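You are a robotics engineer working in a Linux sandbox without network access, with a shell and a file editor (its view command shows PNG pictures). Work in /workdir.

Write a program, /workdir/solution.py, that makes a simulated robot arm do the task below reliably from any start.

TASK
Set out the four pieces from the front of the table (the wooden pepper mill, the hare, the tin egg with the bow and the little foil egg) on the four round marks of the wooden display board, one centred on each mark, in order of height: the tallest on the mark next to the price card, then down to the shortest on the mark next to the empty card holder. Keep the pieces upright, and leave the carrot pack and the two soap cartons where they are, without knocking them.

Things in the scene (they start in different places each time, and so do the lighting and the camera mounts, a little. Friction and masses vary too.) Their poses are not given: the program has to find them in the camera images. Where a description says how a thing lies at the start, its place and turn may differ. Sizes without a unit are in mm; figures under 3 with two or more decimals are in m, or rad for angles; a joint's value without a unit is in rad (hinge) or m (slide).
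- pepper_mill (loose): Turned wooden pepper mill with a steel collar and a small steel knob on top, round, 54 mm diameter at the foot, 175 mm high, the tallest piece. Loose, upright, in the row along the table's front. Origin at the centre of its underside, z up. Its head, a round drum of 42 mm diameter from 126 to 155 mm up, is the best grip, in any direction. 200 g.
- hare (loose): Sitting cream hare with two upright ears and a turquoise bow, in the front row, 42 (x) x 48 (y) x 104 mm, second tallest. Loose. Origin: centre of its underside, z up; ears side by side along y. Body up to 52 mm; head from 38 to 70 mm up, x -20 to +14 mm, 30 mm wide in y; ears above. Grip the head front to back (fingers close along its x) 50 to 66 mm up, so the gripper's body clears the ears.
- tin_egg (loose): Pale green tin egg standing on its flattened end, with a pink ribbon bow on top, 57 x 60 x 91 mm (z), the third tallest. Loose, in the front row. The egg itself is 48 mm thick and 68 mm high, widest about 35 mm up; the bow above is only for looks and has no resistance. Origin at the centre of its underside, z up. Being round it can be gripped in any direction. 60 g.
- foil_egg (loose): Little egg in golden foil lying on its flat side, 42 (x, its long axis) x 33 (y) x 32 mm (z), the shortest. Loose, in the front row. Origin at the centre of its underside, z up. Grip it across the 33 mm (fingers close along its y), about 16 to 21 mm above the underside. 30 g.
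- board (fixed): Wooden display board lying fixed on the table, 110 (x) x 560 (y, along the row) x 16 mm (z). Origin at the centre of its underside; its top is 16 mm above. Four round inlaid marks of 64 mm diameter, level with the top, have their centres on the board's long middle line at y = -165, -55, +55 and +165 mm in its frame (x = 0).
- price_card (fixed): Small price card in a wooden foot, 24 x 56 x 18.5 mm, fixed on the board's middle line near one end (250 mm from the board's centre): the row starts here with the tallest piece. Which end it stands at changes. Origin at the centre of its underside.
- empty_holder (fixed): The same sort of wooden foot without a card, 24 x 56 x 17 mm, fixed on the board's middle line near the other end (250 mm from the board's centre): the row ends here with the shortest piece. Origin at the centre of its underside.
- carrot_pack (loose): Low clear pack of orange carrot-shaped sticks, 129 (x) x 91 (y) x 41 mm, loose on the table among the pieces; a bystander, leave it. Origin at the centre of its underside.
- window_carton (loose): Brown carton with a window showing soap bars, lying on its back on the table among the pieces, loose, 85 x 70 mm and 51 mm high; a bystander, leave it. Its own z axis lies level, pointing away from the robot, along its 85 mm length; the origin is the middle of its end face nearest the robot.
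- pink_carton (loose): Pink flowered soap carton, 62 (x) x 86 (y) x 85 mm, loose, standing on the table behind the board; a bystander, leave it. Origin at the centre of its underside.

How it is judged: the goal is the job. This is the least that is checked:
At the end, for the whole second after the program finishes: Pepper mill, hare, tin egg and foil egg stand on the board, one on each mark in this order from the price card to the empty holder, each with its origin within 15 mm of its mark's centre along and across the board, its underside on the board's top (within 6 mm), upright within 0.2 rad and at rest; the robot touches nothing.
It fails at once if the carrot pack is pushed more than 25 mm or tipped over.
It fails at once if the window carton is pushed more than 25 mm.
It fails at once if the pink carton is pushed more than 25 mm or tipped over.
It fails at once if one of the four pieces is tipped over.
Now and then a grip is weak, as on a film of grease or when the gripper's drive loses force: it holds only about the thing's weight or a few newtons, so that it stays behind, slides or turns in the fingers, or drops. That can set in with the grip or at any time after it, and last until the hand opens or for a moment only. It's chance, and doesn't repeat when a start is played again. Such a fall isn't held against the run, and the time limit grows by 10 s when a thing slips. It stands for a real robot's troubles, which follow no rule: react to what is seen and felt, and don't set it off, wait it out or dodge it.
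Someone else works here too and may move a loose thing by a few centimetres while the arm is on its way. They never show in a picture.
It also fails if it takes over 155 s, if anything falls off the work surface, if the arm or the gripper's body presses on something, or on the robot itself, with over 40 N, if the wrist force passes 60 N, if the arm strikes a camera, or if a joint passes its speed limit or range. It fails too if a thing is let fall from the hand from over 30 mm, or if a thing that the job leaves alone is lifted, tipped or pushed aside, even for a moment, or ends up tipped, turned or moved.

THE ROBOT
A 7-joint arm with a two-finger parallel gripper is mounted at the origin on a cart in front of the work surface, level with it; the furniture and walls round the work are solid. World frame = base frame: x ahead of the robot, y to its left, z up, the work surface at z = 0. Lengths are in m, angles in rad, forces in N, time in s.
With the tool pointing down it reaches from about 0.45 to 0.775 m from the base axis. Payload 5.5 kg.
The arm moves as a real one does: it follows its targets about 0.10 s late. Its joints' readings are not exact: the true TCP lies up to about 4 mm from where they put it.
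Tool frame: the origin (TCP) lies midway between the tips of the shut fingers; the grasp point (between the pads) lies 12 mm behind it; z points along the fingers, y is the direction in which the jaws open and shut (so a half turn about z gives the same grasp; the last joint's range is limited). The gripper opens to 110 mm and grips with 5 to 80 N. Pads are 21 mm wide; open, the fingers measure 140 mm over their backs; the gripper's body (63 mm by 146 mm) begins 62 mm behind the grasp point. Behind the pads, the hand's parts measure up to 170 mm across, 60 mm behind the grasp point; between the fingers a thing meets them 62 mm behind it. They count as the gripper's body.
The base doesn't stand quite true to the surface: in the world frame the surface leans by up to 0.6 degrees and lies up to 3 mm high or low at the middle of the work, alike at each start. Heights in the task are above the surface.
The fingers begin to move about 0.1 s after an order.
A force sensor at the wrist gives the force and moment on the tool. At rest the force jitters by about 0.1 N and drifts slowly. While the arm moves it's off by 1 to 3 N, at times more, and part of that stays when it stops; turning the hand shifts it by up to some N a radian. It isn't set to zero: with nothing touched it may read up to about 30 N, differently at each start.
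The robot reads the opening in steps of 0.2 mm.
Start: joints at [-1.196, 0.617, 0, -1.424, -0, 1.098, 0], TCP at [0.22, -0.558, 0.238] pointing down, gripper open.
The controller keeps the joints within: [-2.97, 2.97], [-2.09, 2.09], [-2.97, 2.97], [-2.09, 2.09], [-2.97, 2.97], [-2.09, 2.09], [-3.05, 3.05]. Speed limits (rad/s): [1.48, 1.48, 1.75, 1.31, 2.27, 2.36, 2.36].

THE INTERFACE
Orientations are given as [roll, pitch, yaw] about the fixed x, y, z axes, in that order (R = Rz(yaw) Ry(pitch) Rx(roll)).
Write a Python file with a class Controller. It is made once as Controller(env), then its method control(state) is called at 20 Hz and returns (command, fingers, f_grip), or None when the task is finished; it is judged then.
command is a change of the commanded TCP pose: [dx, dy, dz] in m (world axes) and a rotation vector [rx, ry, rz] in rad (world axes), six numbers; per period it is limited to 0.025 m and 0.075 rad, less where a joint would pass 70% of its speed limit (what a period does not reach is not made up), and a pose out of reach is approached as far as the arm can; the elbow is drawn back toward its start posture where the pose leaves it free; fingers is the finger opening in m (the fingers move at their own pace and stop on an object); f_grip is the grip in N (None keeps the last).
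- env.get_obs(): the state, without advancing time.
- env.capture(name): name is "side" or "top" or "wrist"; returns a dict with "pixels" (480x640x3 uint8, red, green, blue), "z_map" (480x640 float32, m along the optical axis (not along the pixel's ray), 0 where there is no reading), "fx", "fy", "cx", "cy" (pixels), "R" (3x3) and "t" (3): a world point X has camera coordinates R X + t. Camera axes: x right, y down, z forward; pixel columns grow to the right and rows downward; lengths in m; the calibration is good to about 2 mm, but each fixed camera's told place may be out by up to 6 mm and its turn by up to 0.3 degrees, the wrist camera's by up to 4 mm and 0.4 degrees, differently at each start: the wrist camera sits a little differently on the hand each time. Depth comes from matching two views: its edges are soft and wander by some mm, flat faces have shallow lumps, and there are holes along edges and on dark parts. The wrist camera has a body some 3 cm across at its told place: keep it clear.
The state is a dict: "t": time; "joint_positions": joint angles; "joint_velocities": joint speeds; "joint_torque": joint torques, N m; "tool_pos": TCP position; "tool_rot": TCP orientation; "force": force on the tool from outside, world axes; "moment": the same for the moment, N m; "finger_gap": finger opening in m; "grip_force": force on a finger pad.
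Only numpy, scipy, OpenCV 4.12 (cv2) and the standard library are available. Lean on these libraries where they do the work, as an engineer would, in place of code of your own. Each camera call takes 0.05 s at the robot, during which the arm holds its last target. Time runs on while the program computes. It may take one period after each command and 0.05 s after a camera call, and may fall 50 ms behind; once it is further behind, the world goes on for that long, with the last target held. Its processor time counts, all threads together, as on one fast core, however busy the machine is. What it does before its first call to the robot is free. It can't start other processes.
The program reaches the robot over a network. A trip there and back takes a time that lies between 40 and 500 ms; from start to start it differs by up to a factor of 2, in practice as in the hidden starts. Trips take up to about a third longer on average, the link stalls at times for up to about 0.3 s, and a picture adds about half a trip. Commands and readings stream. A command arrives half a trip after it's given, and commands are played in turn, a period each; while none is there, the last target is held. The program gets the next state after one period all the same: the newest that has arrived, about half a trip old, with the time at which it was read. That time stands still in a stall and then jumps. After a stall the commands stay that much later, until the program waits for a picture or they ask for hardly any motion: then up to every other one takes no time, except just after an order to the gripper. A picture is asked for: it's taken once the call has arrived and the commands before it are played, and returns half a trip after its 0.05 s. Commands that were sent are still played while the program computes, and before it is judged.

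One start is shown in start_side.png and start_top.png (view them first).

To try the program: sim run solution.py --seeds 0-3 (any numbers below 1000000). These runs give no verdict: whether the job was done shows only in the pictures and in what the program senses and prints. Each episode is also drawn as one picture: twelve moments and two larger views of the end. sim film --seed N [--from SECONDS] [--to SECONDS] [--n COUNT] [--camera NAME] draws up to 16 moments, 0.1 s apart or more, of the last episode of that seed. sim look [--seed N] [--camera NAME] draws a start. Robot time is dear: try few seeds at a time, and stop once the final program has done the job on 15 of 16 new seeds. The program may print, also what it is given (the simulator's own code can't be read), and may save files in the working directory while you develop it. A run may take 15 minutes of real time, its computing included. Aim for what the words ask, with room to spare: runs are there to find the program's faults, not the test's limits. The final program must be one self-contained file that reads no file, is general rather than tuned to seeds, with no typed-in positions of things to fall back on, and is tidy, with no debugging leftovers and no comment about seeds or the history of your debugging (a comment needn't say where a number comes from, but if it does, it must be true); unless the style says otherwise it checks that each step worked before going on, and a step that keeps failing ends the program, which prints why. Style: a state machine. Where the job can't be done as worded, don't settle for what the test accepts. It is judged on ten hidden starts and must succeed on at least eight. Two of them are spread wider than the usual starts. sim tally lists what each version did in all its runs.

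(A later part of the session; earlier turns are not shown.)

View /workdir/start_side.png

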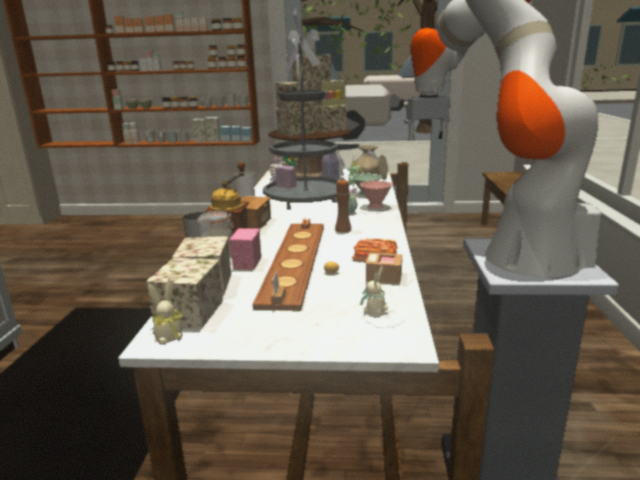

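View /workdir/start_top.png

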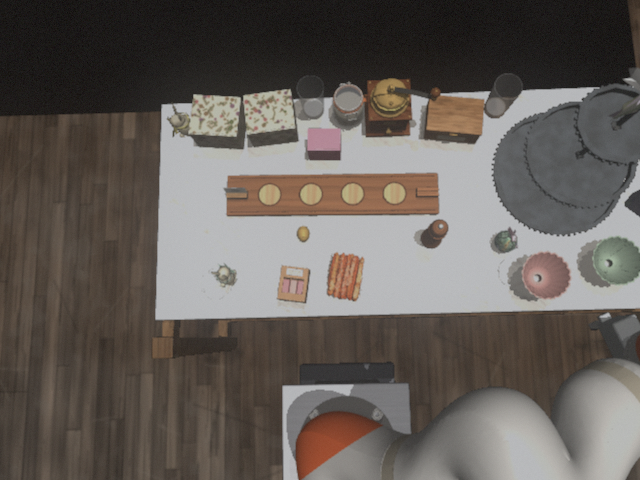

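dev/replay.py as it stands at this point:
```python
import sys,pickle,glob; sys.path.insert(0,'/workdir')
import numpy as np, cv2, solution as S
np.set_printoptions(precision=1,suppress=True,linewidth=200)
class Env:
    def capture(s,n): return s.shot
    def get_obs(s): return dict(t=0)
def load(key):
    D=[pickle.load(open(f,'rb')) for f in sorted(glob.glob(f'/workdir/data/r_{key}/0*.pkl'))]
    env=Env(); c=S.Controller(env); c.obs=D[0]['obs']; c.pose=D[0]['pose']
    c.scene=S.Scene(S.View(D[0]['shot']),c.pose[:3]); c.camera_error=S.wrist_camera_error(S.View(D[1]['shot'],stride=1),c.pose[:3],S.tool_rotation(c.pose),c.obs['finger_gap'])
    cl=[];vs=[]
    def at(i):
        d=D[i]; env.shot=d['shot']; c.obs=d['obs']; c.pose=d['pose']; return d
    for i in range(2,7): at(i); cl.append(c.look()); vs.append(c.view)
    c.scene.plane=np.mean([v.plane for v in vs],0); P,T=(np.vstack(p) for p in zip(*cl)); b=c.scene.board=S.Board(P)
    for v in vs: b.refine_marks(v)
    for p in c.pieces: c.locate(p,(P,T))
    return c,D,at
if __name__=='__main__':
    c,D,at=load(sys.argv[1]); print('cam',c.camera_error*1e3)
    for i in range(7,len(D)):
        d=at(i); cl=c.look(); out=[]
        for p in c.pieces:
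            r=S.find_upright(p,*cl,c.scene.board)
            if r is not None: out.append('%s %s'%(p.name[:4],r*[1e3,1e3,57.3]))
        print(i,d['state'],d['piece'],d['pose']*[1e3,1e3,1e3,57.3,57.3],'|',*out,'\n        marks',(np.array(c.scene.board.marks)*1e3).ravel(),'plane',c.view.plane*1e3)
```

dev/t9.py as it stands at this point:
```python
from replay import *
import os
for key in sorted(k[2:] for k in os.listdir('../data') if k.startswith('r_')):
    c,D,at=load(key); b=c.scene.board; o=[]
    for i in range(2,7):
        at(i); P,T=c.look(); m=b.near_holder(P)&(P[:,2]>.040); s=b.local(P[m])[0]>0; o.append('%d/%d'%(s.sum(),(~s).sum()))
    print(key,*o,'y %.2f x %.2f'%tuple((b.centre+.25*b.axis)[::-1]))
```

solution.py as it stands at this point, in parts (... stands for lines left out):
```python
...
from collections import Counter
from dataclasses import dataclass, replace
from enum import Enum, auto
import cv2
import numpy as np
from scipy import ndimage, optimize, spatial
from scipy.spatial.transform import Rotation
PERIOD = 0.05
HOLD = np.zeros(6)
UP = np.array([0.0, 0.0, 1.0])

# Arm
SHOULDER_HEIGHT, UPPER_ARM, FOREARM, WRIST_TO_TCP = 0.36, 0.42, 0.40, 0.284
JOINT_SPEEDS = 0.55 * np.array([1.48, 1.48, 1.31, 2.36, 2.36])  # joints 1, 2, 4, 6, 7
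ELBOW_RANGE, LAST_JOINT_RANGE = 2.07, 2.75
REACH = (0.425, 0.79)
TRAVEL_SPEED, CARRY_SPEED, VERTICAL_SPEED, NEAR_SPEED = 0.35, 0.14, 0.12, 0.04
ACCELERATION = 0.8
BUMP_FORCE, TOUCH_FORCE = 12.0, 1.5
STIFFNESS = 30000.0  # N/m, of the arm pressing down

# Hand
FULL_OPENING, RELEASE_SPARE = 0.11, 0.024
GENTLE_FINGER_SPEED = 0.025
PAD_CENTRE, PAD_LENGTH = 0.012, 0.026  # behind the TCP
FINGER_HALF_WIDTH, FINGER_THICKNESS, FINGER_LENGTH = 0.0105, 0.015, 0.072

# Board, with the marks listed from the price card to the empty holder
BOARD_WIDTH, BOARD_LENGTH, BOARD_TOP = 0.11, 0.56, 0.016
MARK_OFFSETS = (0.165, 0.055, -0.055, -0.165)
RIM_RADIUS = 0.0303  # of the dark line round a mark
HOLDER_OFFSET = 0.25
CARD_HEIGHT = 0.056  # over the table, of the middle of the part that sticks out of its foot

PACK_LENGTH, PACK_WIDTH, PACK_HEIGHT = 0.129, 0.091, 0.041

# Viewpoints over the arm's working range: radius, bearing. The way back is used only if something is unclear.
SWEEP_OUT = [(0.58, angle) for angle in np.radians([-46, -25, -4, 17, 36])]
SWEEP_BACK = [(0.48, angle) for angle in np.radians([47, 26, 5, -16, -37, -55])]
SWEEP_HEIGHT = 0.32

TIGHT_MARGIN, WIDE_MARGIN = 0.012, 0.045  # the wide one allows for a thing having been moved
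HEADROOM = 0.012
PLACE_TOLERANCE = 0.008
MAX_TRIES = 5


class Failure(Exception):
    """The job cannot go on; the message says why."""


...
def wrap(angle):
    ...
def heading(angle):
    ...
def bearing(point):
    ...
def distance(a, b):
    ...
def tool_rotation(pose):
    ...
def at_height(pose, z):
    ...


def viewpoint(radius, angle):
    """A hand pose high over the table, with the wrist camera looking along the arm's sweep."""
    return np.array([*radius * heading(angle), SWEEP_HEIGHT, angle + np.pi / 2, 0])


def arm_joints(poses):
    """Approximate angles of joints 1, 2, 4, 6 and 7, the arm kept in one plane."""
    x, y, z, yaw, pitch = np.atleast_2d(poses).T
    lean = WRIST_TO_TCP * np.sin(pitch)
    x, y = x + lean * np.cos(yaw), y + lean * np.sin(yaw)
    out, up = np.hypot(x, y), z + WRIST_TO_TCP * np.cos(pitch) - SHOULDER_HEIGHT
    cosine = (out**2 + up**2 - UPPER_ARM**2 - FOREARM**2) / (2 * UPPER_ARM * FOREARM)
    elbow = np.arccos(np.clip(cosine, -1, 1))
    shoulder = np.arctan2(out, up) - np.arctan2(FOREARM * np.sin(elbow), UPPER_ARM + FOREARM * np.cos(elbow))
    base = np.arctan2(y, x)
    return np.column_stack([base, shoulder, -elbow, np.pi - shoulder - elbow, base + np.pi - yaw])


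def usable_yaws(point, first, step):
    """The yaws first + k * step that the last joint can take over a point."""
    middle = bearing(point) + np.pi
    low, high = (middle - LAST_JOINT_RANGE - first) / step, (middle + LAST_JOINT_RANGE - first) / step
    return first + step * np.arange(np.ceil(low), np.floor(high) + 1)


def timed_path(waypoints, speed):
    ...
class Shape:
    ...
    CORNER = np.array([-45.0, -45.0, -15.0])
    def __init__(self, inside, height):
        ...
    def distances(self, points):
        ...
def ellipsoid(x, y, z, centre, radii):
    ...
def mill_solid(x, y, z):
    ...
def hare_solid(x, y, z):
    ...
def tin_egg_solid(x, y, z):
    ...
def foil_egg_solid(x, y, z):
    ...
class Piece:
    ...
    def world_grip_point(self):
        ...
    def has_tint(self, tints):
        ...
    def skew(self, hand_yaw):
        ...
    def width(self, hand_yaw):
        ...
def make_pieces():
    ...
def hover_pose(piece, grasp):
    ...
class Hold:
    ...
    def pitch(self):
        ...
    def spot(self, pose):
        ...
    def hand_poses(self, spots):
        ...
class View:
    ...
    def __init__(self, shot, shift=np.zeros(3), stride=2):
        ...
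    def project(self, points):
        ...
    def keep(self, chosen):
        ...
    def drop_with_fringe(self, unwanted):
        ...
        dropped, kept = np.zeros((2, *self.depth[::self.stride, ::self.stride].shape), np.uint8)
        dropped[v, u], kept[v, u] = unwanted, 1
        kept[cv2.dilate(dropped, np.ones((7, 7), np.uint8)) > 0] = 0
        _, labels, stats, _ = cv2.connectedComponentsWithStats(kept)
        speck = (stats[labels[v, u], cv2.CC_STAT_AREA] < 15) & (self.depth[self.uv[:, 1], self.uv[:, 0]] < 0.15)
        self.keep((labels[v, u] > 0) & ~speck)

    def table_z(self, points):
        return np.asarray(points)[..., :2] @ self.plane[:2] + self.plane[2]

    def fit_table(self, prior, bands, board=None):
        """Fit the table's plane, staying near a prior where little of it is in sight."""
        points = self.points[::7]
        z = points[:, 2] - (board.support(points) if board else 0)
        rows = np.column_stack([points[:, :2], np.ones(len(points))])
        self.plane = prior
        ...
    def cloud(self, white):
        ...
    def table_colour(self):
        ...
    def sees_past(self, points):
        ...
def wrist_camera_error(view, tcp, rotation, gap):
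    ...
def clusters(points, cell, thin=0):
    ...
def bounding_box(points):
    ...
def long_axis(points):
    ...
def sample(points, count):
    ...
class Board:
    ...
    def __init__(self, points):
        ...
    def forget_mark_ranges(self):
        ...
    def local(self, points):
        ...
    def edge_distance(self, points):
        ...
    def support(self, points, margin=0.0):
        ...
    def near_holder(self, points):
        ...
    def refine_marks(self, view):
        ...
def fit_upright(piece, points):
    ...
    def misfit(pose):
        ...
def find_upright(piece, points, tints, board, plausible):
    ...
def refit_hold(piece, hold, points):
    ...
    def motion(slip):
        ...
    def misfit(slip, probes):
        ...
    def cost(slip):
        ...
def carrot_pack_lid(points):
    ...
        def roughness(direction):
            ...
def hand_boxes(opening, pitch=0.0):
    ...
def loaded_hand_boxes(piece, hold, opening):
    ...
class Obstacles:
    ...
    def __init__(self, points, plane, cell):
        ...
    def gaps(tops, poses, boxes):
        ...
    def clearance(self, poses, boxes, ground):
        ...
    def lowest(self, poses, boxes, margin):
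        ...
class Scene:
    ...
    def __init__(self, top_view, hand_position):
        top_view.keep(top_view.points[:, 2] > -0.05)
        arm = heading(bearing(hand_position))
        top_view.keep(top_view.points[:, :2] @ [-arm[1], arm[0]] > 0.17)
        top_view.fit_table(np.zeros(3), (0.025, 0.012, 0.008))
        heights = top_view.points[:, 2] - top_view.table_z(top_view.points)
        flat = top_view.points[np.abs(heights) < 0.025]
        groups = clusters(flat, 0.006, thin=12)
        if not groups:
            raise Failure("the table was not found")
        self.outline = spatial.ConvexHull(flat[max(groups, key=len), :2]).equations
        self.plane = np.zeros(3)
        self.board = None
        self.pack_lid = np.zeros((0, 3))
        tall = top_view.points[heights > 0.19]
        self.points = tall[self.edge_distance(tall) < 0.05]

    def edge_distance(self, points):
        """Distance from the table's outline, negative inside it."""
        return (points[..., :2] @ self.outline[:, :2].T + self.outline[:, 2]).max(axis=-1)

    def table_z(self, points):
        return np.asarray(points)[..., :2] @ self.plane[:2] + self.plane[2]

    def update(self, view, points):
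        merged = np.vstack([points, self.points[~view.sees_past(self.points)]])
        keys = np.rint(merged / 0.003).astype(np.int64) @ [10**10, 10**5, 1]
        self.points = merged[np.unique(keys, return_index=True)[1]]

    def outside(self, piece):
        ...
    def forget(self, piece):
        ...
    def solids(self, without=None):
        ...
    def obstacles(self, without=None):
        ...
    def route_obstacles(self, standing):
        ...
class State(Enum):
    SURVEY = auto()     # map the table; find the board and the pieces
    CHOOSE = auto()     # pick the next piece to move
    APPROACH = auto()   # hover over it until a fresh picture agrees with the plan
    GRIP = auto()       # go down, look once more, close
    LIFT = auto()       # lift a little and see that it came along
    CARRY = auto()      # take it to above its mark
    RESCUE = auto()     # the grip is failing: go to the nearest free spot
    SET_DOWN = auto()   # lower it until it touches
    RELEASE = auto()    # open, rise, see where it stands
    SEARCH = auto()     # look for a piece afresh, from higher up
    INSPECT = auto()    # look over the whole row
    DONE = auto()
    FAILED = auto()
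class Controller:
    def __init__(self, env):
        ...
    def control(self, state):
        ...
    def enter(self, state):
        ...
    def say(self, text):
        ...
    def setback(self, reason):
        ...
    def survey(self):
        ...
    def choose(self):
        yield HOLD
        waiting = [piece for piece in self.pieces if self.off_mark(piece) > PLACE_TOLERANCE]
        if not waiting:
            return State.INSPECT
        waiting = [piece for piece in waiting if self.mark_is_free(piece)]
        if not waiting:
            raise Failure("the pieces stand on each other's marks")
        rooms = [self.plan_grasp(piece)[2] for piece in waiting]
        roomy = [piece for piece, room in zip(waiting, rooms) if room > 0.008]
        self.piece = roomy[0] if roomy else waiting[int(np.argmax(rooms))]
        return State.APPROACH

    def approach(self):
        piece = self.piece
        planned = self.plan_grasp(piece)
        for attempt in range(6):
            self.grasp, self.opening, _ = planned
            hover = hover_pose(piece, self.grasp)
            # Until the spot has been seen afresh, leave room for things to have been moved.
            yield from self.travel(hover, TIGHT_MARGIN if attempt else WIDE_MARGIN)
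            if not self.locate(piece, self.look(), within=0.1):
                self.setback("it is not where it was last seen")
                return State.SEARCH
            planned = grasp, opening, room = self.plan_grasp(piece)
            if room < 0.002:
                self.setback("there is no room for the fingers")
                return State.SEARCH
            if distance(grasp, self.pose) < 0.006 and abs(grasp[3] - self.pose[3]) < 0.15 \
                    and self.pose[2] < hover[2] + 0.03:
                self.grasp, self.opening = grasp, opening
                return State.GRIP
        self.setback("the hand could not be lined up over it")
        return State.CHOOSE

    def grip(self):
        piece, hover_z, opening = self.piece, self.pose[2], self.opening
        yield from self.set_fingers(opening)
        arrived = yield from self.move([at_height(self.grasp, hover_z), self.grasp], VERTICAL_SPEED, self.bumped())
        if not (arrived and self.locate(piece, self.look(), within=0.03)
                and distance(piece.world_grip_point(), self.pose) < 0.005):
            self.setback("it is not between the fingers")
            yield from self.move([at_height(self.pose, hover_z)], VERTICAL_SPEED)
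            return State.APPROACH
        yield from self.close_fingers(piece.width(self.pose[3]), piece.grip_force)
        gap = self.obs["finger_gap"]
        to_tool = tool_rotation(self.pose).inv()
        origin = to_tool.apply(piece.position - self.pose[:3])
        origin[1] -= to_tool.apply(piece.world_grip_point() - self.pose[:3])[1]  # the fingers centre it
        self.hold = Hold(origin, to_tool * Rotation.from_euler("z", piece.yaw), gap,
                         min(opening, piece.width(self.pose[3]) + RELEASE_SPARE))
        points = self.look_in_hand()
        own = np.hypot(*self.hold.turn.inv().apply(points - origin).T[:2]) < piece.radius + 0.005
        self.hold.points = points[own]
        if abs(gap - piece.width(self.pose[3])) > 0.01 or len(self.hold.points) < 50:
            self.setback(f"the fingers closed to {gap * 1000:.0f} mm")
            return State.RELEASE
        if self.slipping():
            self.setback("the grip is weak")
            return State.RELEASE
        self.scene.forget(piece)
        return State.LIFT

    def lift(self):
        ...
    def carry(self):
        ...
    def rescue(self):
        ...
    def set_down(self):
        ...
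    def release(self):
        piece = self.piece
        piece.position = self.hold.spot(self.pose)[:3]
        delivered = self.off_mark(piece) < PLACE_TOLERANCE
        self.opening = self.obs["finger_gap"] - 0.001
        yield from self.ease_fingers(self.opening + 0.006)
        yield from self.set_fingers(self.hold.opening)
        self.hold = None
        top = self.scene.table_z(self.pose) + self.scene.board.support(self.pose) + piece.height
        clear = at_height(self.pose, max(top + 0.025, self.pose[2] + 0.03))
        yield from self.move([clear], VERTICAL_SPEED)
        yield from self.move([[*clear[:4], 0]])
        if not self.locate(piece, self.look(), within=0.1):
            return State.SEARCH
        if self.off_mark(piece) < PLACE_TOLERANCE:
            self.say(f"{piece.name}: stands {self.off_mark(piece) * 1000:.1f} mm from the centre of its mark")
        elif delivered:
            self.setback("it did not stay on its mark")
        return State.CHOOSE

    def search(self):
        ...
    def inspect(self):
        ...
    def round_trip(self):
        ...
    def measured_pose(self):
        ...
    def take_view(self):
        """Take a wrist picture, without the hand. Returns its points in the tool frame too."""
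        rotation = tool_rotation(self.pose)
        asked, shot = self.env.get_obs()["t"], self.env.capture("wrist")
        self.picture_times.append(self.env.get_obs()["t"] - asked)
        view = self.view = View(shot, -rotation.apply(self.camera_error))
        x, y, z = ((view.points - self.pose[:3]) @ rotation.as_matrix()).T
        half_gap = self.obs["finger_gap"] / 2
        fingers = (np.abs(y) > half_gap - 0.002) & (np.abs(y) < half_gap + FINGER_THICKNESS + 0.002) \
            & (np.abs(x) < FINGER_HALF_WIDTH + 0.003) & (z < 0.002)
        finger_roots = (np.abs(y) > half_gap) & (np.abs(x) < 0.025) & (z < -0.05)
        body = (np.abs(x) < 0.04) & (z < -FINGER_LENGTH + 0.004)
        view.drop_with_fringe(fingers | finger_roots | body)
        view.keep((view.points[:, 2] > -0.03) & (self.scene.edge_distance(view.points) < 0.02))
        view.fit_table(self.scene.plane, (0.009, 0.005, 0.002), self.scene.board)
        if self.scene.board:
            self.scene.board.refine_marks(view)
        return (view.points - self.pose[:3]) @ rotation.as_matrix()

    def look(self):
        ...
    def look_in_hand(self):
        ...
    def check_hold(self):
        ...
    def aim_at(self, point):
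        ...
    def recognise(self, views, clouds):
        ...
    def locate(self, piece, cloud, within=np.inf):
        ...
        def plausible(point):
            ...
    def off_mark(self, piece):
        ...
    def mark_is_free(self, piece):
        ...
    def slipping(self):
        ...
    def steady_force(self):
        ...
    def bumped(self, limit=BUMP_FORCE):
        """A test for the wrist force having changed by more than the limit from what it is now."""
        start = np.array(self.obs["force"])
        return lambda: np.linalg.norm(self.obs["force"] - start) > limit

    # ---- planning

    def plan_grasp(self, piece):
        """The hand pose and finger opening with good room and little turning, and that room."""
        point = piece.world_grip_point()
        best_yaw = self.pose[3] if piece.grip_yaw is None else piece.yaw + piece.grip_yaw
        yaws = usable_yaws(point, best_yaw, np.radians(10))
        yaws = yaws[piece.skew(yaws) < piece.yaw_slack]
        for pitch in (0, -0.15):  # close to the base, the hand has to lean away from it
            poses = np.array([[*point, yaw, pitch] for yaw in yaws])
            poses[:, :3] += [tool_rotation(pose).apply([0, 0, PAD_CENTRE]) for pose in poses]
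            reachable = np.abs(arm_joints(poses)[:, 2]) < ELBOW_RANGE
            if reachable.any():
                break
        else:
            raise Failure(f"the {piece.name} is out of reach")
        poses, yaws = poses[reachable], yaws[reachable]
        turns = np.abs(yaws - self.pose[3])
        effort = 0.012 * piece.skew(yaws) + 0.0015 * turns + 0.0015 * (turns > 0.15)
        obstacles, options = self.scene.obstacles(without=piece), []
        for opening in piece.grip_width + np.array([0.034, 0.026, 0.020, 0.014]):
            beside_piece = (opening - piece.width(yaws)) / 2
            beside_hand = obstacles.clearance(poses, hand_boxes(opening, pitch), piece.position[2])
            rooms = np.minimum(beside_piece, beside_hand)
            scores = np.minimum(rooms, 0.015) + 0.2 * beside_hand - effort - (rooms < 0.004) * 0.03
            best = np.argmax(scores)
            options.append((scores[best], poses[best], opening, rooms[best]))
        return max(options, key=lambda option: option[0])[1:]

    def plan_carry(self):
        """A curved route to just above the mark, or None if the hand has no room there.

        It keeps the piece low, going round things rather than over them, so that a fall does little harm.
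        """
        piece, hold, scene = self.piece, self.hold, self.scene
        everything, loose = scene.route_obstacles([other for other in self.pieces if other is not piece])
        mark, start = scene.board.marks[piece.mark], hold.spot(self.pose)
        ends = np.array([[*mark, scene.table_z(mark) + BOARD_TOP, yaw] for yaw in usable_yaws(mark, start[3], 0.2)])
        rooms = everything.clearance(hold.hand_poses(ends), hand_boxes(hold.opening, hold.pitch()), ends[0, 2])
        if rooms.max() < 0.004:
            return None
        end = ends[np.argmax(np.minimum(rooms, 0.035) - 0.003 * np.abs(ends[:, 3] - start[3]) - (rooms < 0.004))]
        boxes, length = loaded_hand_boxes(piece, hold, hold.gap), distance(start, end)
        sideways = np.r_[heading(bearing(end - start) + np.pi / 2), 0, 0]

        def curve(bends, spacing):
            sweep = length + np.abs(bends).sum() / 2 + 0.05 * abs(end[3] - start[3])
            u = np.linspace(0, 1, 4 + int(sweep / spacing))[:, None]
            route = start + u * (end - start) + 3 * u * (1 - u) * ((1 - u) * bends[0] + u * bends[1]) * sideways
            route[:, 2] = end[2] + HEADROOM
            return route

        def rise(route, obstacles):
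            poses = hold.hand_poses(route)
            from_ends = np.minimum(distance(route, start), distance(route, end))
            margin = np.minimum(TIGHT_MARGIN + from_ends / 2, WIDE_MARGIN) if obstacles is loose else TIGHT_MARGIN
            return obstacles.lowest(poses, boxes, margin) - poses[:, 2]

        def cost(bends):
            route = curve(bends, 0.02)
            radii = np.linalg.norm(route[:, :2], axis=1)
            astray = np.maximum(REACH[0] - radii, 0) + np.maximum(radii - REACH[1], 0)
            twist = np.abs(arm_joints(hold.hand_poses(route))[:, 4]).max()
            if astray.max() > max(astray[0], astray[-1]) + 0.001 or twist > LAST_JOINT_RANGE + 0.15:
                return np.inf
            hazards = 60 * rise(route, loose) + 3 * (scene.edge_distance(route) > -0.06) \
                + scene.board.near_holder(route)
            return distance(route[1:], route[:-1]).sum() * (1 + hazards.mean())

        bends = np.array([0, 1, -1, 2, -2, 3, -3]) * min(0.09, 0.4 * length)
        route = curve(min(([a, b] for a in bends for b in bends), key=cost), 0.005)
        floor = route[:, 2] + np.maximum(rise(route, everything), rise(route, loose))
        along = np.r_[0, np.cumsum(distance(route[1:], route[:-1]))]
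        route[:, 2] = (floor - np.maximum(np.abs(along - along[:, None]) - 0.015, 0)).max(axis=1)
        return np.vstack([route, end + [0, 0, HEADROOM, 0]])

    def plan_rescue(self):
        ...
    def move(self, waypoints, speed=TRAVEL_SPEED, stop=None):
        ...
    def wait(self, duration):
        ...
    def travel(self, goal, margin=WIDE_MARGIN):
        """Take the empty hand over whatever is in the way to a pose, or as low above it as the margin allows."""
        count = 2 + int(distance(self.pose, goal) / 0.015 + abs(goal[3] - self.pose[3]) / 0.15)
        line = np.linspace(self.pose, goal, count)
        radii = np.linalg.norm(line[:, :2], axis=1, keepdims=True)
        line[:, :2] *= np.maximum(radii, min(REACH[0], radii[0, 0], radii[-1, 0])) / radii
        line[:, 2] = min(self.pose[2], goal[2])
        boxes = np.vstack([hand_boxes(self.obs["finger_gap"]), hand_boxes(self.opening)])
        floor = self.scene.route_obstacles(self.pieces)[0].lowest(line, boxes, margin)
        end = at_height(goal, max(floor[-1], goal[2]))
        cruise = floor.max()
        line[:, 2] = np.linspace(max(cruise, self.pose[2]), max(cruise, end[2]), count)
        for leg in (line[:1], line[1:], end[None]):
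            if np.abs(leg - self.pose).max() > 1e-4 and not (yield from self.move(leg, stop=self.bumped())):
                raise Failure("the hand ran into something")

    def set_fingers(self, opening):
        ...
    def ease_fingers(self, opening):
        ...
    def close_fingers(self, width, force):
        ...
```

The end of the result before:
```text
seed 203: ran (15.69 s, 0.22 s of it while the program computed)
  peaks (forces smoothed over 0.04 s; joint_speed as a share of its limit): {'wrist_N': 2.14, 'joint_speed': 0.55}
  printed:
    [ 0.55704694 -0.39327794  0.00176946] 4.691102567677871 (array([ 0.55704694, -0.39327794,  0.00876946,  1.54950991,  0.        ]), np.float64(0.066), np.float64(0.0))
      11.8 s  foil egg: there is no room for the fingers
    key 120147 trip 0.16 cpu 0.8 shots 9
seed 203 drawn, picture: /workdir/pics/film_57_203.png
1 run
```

```bash
cd /workdir && cat > dev/t9.py <<'EOF'
import sys; sys.path.insert(0,'/workdir/dev')
from replay import *
c,D,at=load('120147')
p=c.pieces[0]
def draw(P,name):
    im=np.zeros((900,1500,3),np.uint8)
    P=P[np.argsort(P[:,2])]
    col=cv2.applyColorMap(np.clip(P[:,2]/0.5*255,0,255).astype(np.uint8)[:,None],cv2.COLORMAP_TURBO)[:,0]
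    for q,k in zip(P,col):
        u,v=int(450-(q[1]-p.position[1])*1500),int(450-(q[0]-p.position[0])*1500)
        if 0<=u<900: cv2.circle(im,(u,v),2,k.tolist(),-1)
        r=np.hypot(*(q[:2]-p.position[:2]))
        cv2.circle(im,(int(920+r*1500),int(880-q[2]*1500)),1,k.tolist(),-1)
    cv2.circle(im,(450,450),int(.085*1500),(255,255,255),1)
    for r in np.arange(0,.35,.05): cv2.line(im,(int(920+r*1500),0),(int(920+r*1500),900),(70,70,70))
    for z in np.arange(0,.6,.05): cv2.line(im,(920,int(880-z*1500)),(1500,int(880-z*1500)),(70,70,70))
    cv2.imwrite(name,im)
for i in range(7,len(D)): d=at(i); c.look(); print(d['pose'])
draw(c.scene.points,'/workdir/m.png')
P=c.scene.points; r=S.distance(P,p.position)
for z in np.arange(0.035,.6,.02):
    m=(P[:,2]>z)&(P[:,2]<z+.02)
    if m.sum()>3:
        k=np.argsort(r[m])[2]; print('%.3f %.3f'%(z,r[m][k]), np.degrees(S.bearing(P[m][k]-p.position)).round())
EOF
python3 dev/t9.py
```

View /workdir/m.png

```text
[ 0.6 -0.4  0.3  1.5  0. ]
[ 0.6 -0.4  0.4  1.   0. ]
0.035 0.045 -61.0
0.055 0.036 -68.0
0.075 0.132 -149.0
0.095 0.289 117.0
0.115 0.289 118.0
0.135 0.289 116.0
0.155 0.293 117.0
0.175 0.308 117.0
0.195 0.071 -66.0
0.215 0.073 -48.0
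0.395 0.112 -59.0
```

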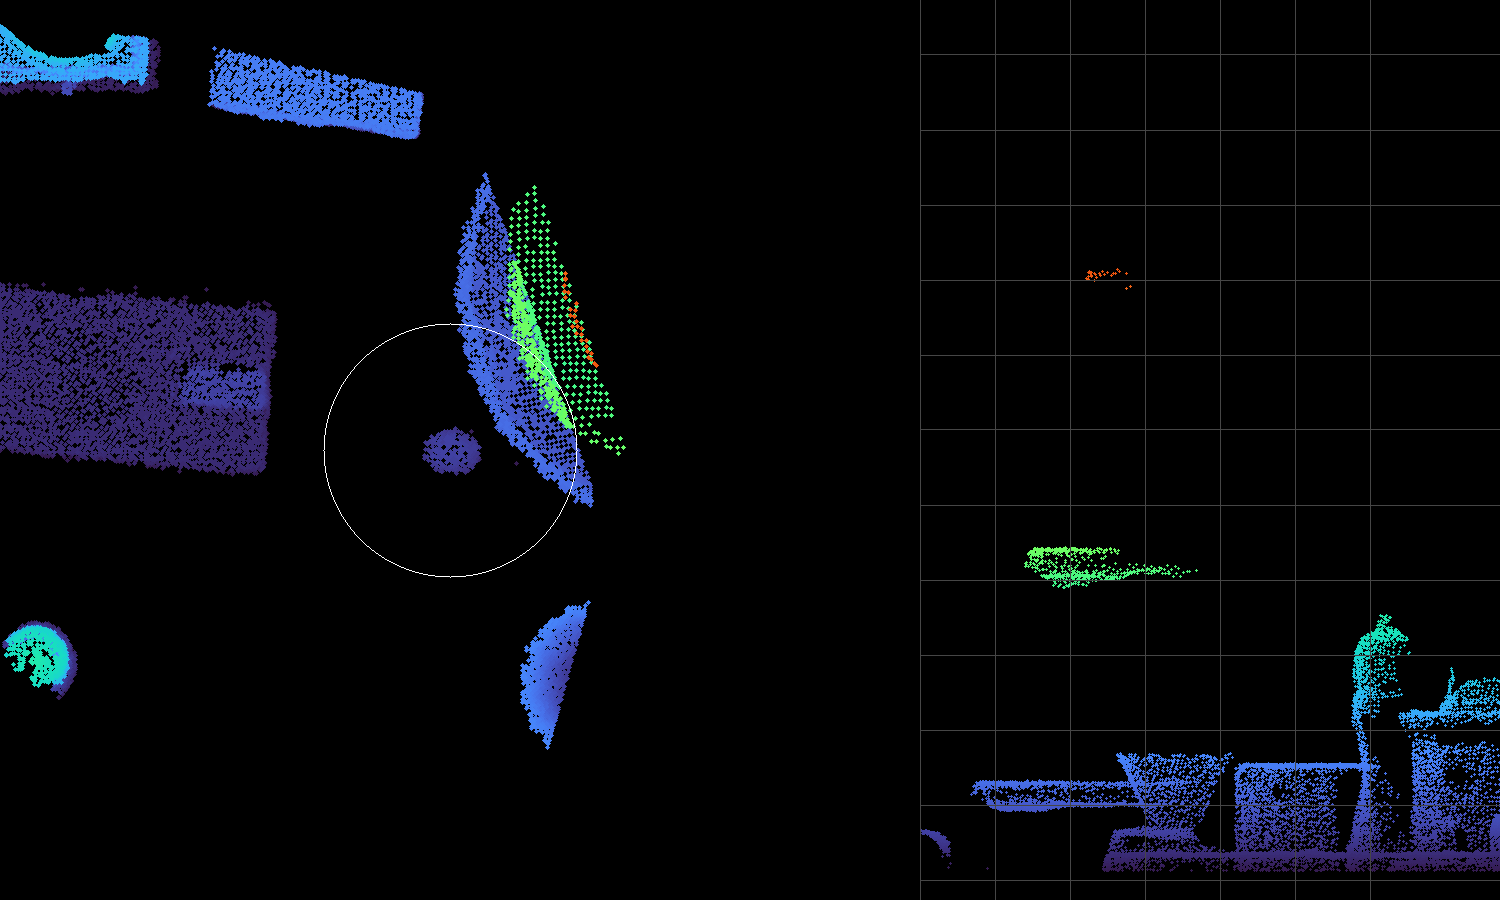

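```bash
cd /workdir && cp solution.py dev/v15.py && python3 - <<'EOF'
s = open('solution.py').read()
def rep(a, b):
    global s
    assert s.count(a) == 1, a
    s = s.replace(a, b)
def between(a, b, new):
    global s
    i = s.index(a); j = s.index(b, i)
    s = s[:i] + new + s[j:]
rep('''ELBOW_RANGE, LAST_JOINT_RANGE = 2.07, 2.75
REACH = (0.425, 0.79)
''', '''ELBOW_BEND, LAST_JOINT_RANGE = (0.25, 2.07), 2.75
REACH = (0.425, 0.79)  # of the wrist from the base axis
''')
rep('''FINGER_HALF_WIDTH, FINGER_THICKNESS, FINGER_LENGTH = 0.0105, 0.015, 0.072
''', '''FINGER_HALF_WIDTH, FINGER_THICKNESS, FINGER_LENGTH = 0.0105, 0.015, 0.072
LEANS = (-0.15, 0.15, -0.3, 0.3)  # pitches for gripping where an upright hand will not do
''')
rep('''HEADROOM = 0.012
''', '''HEADROOM = 0.012
GOOD_ROOM = 0.008  # round the hand at a grip
''')
between('def arm_joints(poses):', '    cosine = (out', '''def wrist_centres(poses):
    x, y, z, yaw, pitch = np.atleast_2d(poses).T
    lean = WRIST_TO_TCP * np.sin(pitch)
    return np.column_stack([x + lean * np.cos(yaw), y + lean * np.sin(yaw), z + WRIST_TO_TCP * np.cos(pitch)])


def arm_joints(poses):
    """Approximate angles of joints 1, 2, 4, 6 and 7, the arm kept in one plane."""
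    (x, y, z), yaw = wrist_centres(poses).T, np.atleast_2d(poses)[:, 3]
    out, up = np.hypot(x, y), z - SHOULDER_HEIGHT
''')
rep('''def usable_yaws(point, first, step):
''', '''def reachable(poses):
    bend = -arm_joints(poses)[:, 2]
    return (bend > ELBOW_BEND[0]) & (bend < ELBOW_BEND[1])


def usable_yaws(point, first, step):
''')
rep('''        tall = top_view.points[heights > 0.19]
        self.points = tall[self.edge_distance(tall) < 0.05]
''', '''        self.points = top_view.points[(heights > 0.19) & self.covers(top_view.points)]
''')
rep('''    def table_z(self, points):
        return np.asarray(points)[..., :2] @ self.plane[:2] + self.plane[2]

    def update(''', '''    def covers(self, points):
        """Which points are on the table, or on something tall beside it that is not the robot."""
        tall = (points[:, 2] > 0.055) & (distance(points, [0, 0]) > 0.35)
        return (points[:, 2] > -0.03) & (self.edge_distance(points) < np.where(tall, 0.12, 0.02))

    def table_z(self, points):
        return np.asarray(points)[..., :2] @ self.plane[:2] + self.plane[2]

    def update(''')
rep('''        view.keep((view.points[:, 2] > -0.03) & (self.scene.edge_distance(view.points) < 0.02))
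''', '''        view.keep(self.scene.covers(view.points))
''')
between('        rooms = [self.plan_grasp(piece)[2]', '        return State.APPROACH', '''        rooms = {}
        for piece in waiting:
            grasp, _, rooms[piece] = self.plan_grasp(piece)
            if rooms[piece] > GOOD_ROOM and grasp[4] == 0:
                self.piece = piece
                break
        else:
            self.piece = max(rooms, key=rooms.get)
''')
rep('''            self.grasp, self.opening, _ = planned
''', '''            self.grasp, self.opening, room = planned
''')
rep('''TIGHT_MARGIN if attempt else WIDE_MARGIN)''', '''min(TIGHT_MARGIN, 0.8 * room) if attempt else WIDE_MARGIN)''')
rep('''abs(grasp[3] - self.pose[3]) < 0.15 \\''', '''np.abs(grasp[3:] - self.pose[3:]).max() < 0.14 \\''')
rep('''        if not (arrived and self.locate(piece, self.look(), within=0.03)
                and distance(piece.world_grip_point(), self.pose) < 0.005):
''', '''        pads = self.pose[:3] - tool_rotation(self.pose).apply([0, 0, PAD_CENTRE])
        if not (arrived and self.locate(piece, self.look(), within=0.03)
                and distance(piece.world_grip_point(), pads) < 0.005):
''')
rep('''self.move([[*clear[:4], 0]])''', '''self.move([[*clear[:4], self.grasp[4]]])''')
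between('    def plan_grasp(self, piece):', '    def plan_carry(self):', '''    def plan_grasp(self, piece):
        """The hand pose and finger opening with good room and little turning, and that room.

        The hand leans only where it has to: close to the base, or beside something tall.
        """
        obstacles, options = self.scene.obstacles(without=piece), []
        for pitches in ((0.0,), LEANS):
            options += [option for pitch in pitches for option in self.grasp_options(piece, pitch, obstacles)]
            options.sort(key=lambda option: -option[0])
            if options and options[0][3] > GOOD_ROOM:
                break
        if not options:
            raise Failure(f"the {piece.name} is out of reach")
        return options[0][1:]

    def grasp_options(self, piece, pitch, obstacles):
        """The best grip at this pitch for each of some finger openings: score, pose, opening and room."""
        point = piece.world_grip_point()
        best_yaw = self.pose[3] if piece.grip_yaw is None else piece.yaw + piece.grip_yaw
        poses = np.array([[*point, yaw, pitch] for yaw in usable_yaws(point, best_yaw, np.radians(10))])
        poses[:, :3] += [tool_rotation(pose).apply([0, 0, PAD_CENTRE]) for pose in poses]
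        poses = poses[reachable(poses) & (piece.skew(poses[:, 3]) < piece.yaw_slack)]
        if len(poses) == 0:
            return []
        yaws, options = poses[:, 3], []
        turns = np.abs(yaws - self.pose[3])
        effort = 0.012 * piece.skew(yaws) + 0.0015 * turns + 0.0015 * (turns > 0.15) + 0.015 * abs(pitch)
        for opening in piece.grip_width + np.array([0.034, 0.026, 0.020, 0.014]):
            beside_piece = (opening - piece.width(yaws)) / 2
            beside_hand = obstacles.clearance(poses, hand_boxes(opening, pitch), piece.position[2])
            rooms = np.minimum(beside_piece, beside_hand)
            scores = np.minimum(rooms, 0.015) + 0.2 * beside_hand - effort - (rooms < 0.004) * 0.03
            best = np.argmax(scores)
            options.append((scores[best], poses[best], opening, rooms[best]))
        return options

''')
rep('''        rooms = everything.clearance(hold.hand_poses(ends), hand_boxes(hold.opening, hold.pitch()), ends[0, 2])
''', '''        rooms = everything.clearance(hold.hand_poses(ends), hand_boxes(hold.opening, hold.pitch()), ends[0, 2])
        rooms *= reachable(hold.hand_poses(ends))
''')
rep('''            radii = np.linalg.norm(route[:, :2], axis=1)
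            astray''', '''            poses = hold.hand_poses(route)
            radii = distance(wrist_centres(poses), [0, 0])
            astray''')
rep('''np.abs(arm_joints(hold.hand_poses(route))[:, 4]).max()''', '''np.abs(arm_joints(poses)[:, 4]).max()''')
between('        boxes = np.vstack([hand_boxes(self.obs["finger_gap"])', '        line[:, 2] = np.linspace(max(cruise', '''        obstacles, _ = self.scene.route_obstacles(self.pieces)

        def floor(pitch):
            boxes = np.vstack([hand_boxes(self.obs["finger_gap"], pitch), hand_boxes(self.opening, pitch)])
            return obstacles.lowest(line, boxes, margin)

        floors = {pitch: floor(pitch) for pitch in {self.pose[4], goal[4]}}
        end = at_height(goal, max(floors[goal[4]][-1], goal[2]))
        cruise = np.max(list(floors.values()))
''')
open('solution.py','w').write(s)
EOF
awk 'length>120' solution.py
cat >> dev/t9.py <<'EOF'
import time
np.set_printoptions(precision=3)
c.pose=S.viewpoint(*S.SWEEP_OUT[-1])
for q in c.pieces:
    t=time.process_time(); print(q.name,c.plan_grasp(q),time.process_time()-t)
ob=c.scene.obstacles(without=p)
for pitch in (0.,)+S.LEANS:
    print(pitch,max(c.grasp_options(p,pitch,ob),key=lambda o:o[0]))
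g,op,room=c.plan_grasp(p)
ro=c.scene.route_obstacles(c.pieces)[0]
for pitch in (0.,)+S.LEANS:
  g=max(c.grasp_options(p,pitch,ob),key=lambda o:o[0])[1]
  h=S.hover_pose(p,g)
  zs=[ro.lowest(h[None],np.vstack([S.hand_boxes(o,pitch) for o in oo]),m)[0] for oo,m in (((.11,op),.045),((op,),.012))]
  # where the egg shows from the high stop
  d=D[7]; R0=S.tool_rotation(d['pose']); v=S.View(d['shot'])
  hh=S.at_height(h,zs[0]); X=d['pose'][:3]+R0.apply(S.tool_rotation(hh).inv().apply(p.position+[0,0,.02]-hh[:3]))
  print(pitch,zs,v.project(X[None]))
EOF
python3 dev/t9.py
```

View /workdir/m.png

```text
[ 0.6 -0.4  0.3  1.5  0. ]
[ 0.6 -0.4  0.4  1.   0. ]
0.035 0.045 -61.0
0.055 0.036 -68.0
0.075 0.132 -149.0
0.095 0.277 -7.0
0.115 0.276 -5.0
0.135 0.276 -6.0
0.155 0.293 117.0
0.175 0.308 117.0
0.195 0.071 -66.0
0.215 0.073 -48.0
0.375 0.117 -57.0
0.395 0.112 -55.0
0.415 0.185 -50.0
0.475 0.172 -52.0
0.495 0.171 -53.0
0.575 0.160 -38.0
foil egg (array([ 0.558, -0.397,  0.009,  5.043, -0.3  ]), np.float64(0.066), np.float64(0.016337440502386964)) 0.23427046199999957
tin egg (array([0.455, 0.158, 0.02 , 2.199, 0.   ]), np.float64(0.082), np.float64(0.017)) 0.05510646199999947
hare (array([0.459, 0.424, 0.039, 1.778, 0.   ]), np.float64(0.068), np.float64(0.017)) 0.02163097700000005
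pepper mill (array([ 0.417, -0.116,  0.127,  2.199,  0.   ]), np.float64(0.07600000000000001), np.float64(0.017000000000000005)) 0.02253186400000029
0.0 (np.float64(-0.03247086959861022), array([ 0.557, -0.393,  0.009,  1.552,  0.   ]), np.float64(0.066), np.float64(0.0))
-0.15 (np.float64(-0.006242555775412932), array([ 0.558, -0.395,  0.009,  5.043, -0.15 ]), np.float64(0.066), np.float64(0.004967793822288513))
0.15 (np.float64(-0.034720869598610225), array([ 0.557, -0.395,  0.009,  1.552,  0.15 ]), np.float64(0.066), np.float64(0.0))
-0.3 (np.float64(0.003835036448469744), array([ 0.558, -0.397,  0.009,  5.043, -0.3  ]), np.float64(0.066), np.float64(0.016337440502386964))
0.3 (np.float64(-0.007252779223689458), array([ 0.559, -0.396,  0.009,  2.25 ,  0.3  ]), np.float64(0.066), np.float64(0.004750940948724747))
0.0 [np.float64(0.3105074167251587), np.float64(0.16223782300949097)] (array([[330.158, 187.486]]), array([0.429]))
-0.15 [np.float64(0.1648833155632019), np.float64(0.09367222338914871)] (array([[336.816, 193.877]]), array([0.282]))
0.15 [np.float64(0.3072672188282013), np.float64(0.11728091537952423)] (array([[329.984, 232.685]]), array([0.436]))
-0.3 [np.float64(0.11251479387283325), np.float64(0.07177421640647785)] (array([[341.526, 201.633]]), array([0.227]))
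0.3 [np.float64(0.11674343049526215), np.float64(0.11626151204109192)] (array([[339.408, 305.746]]), array([0.25]))
```

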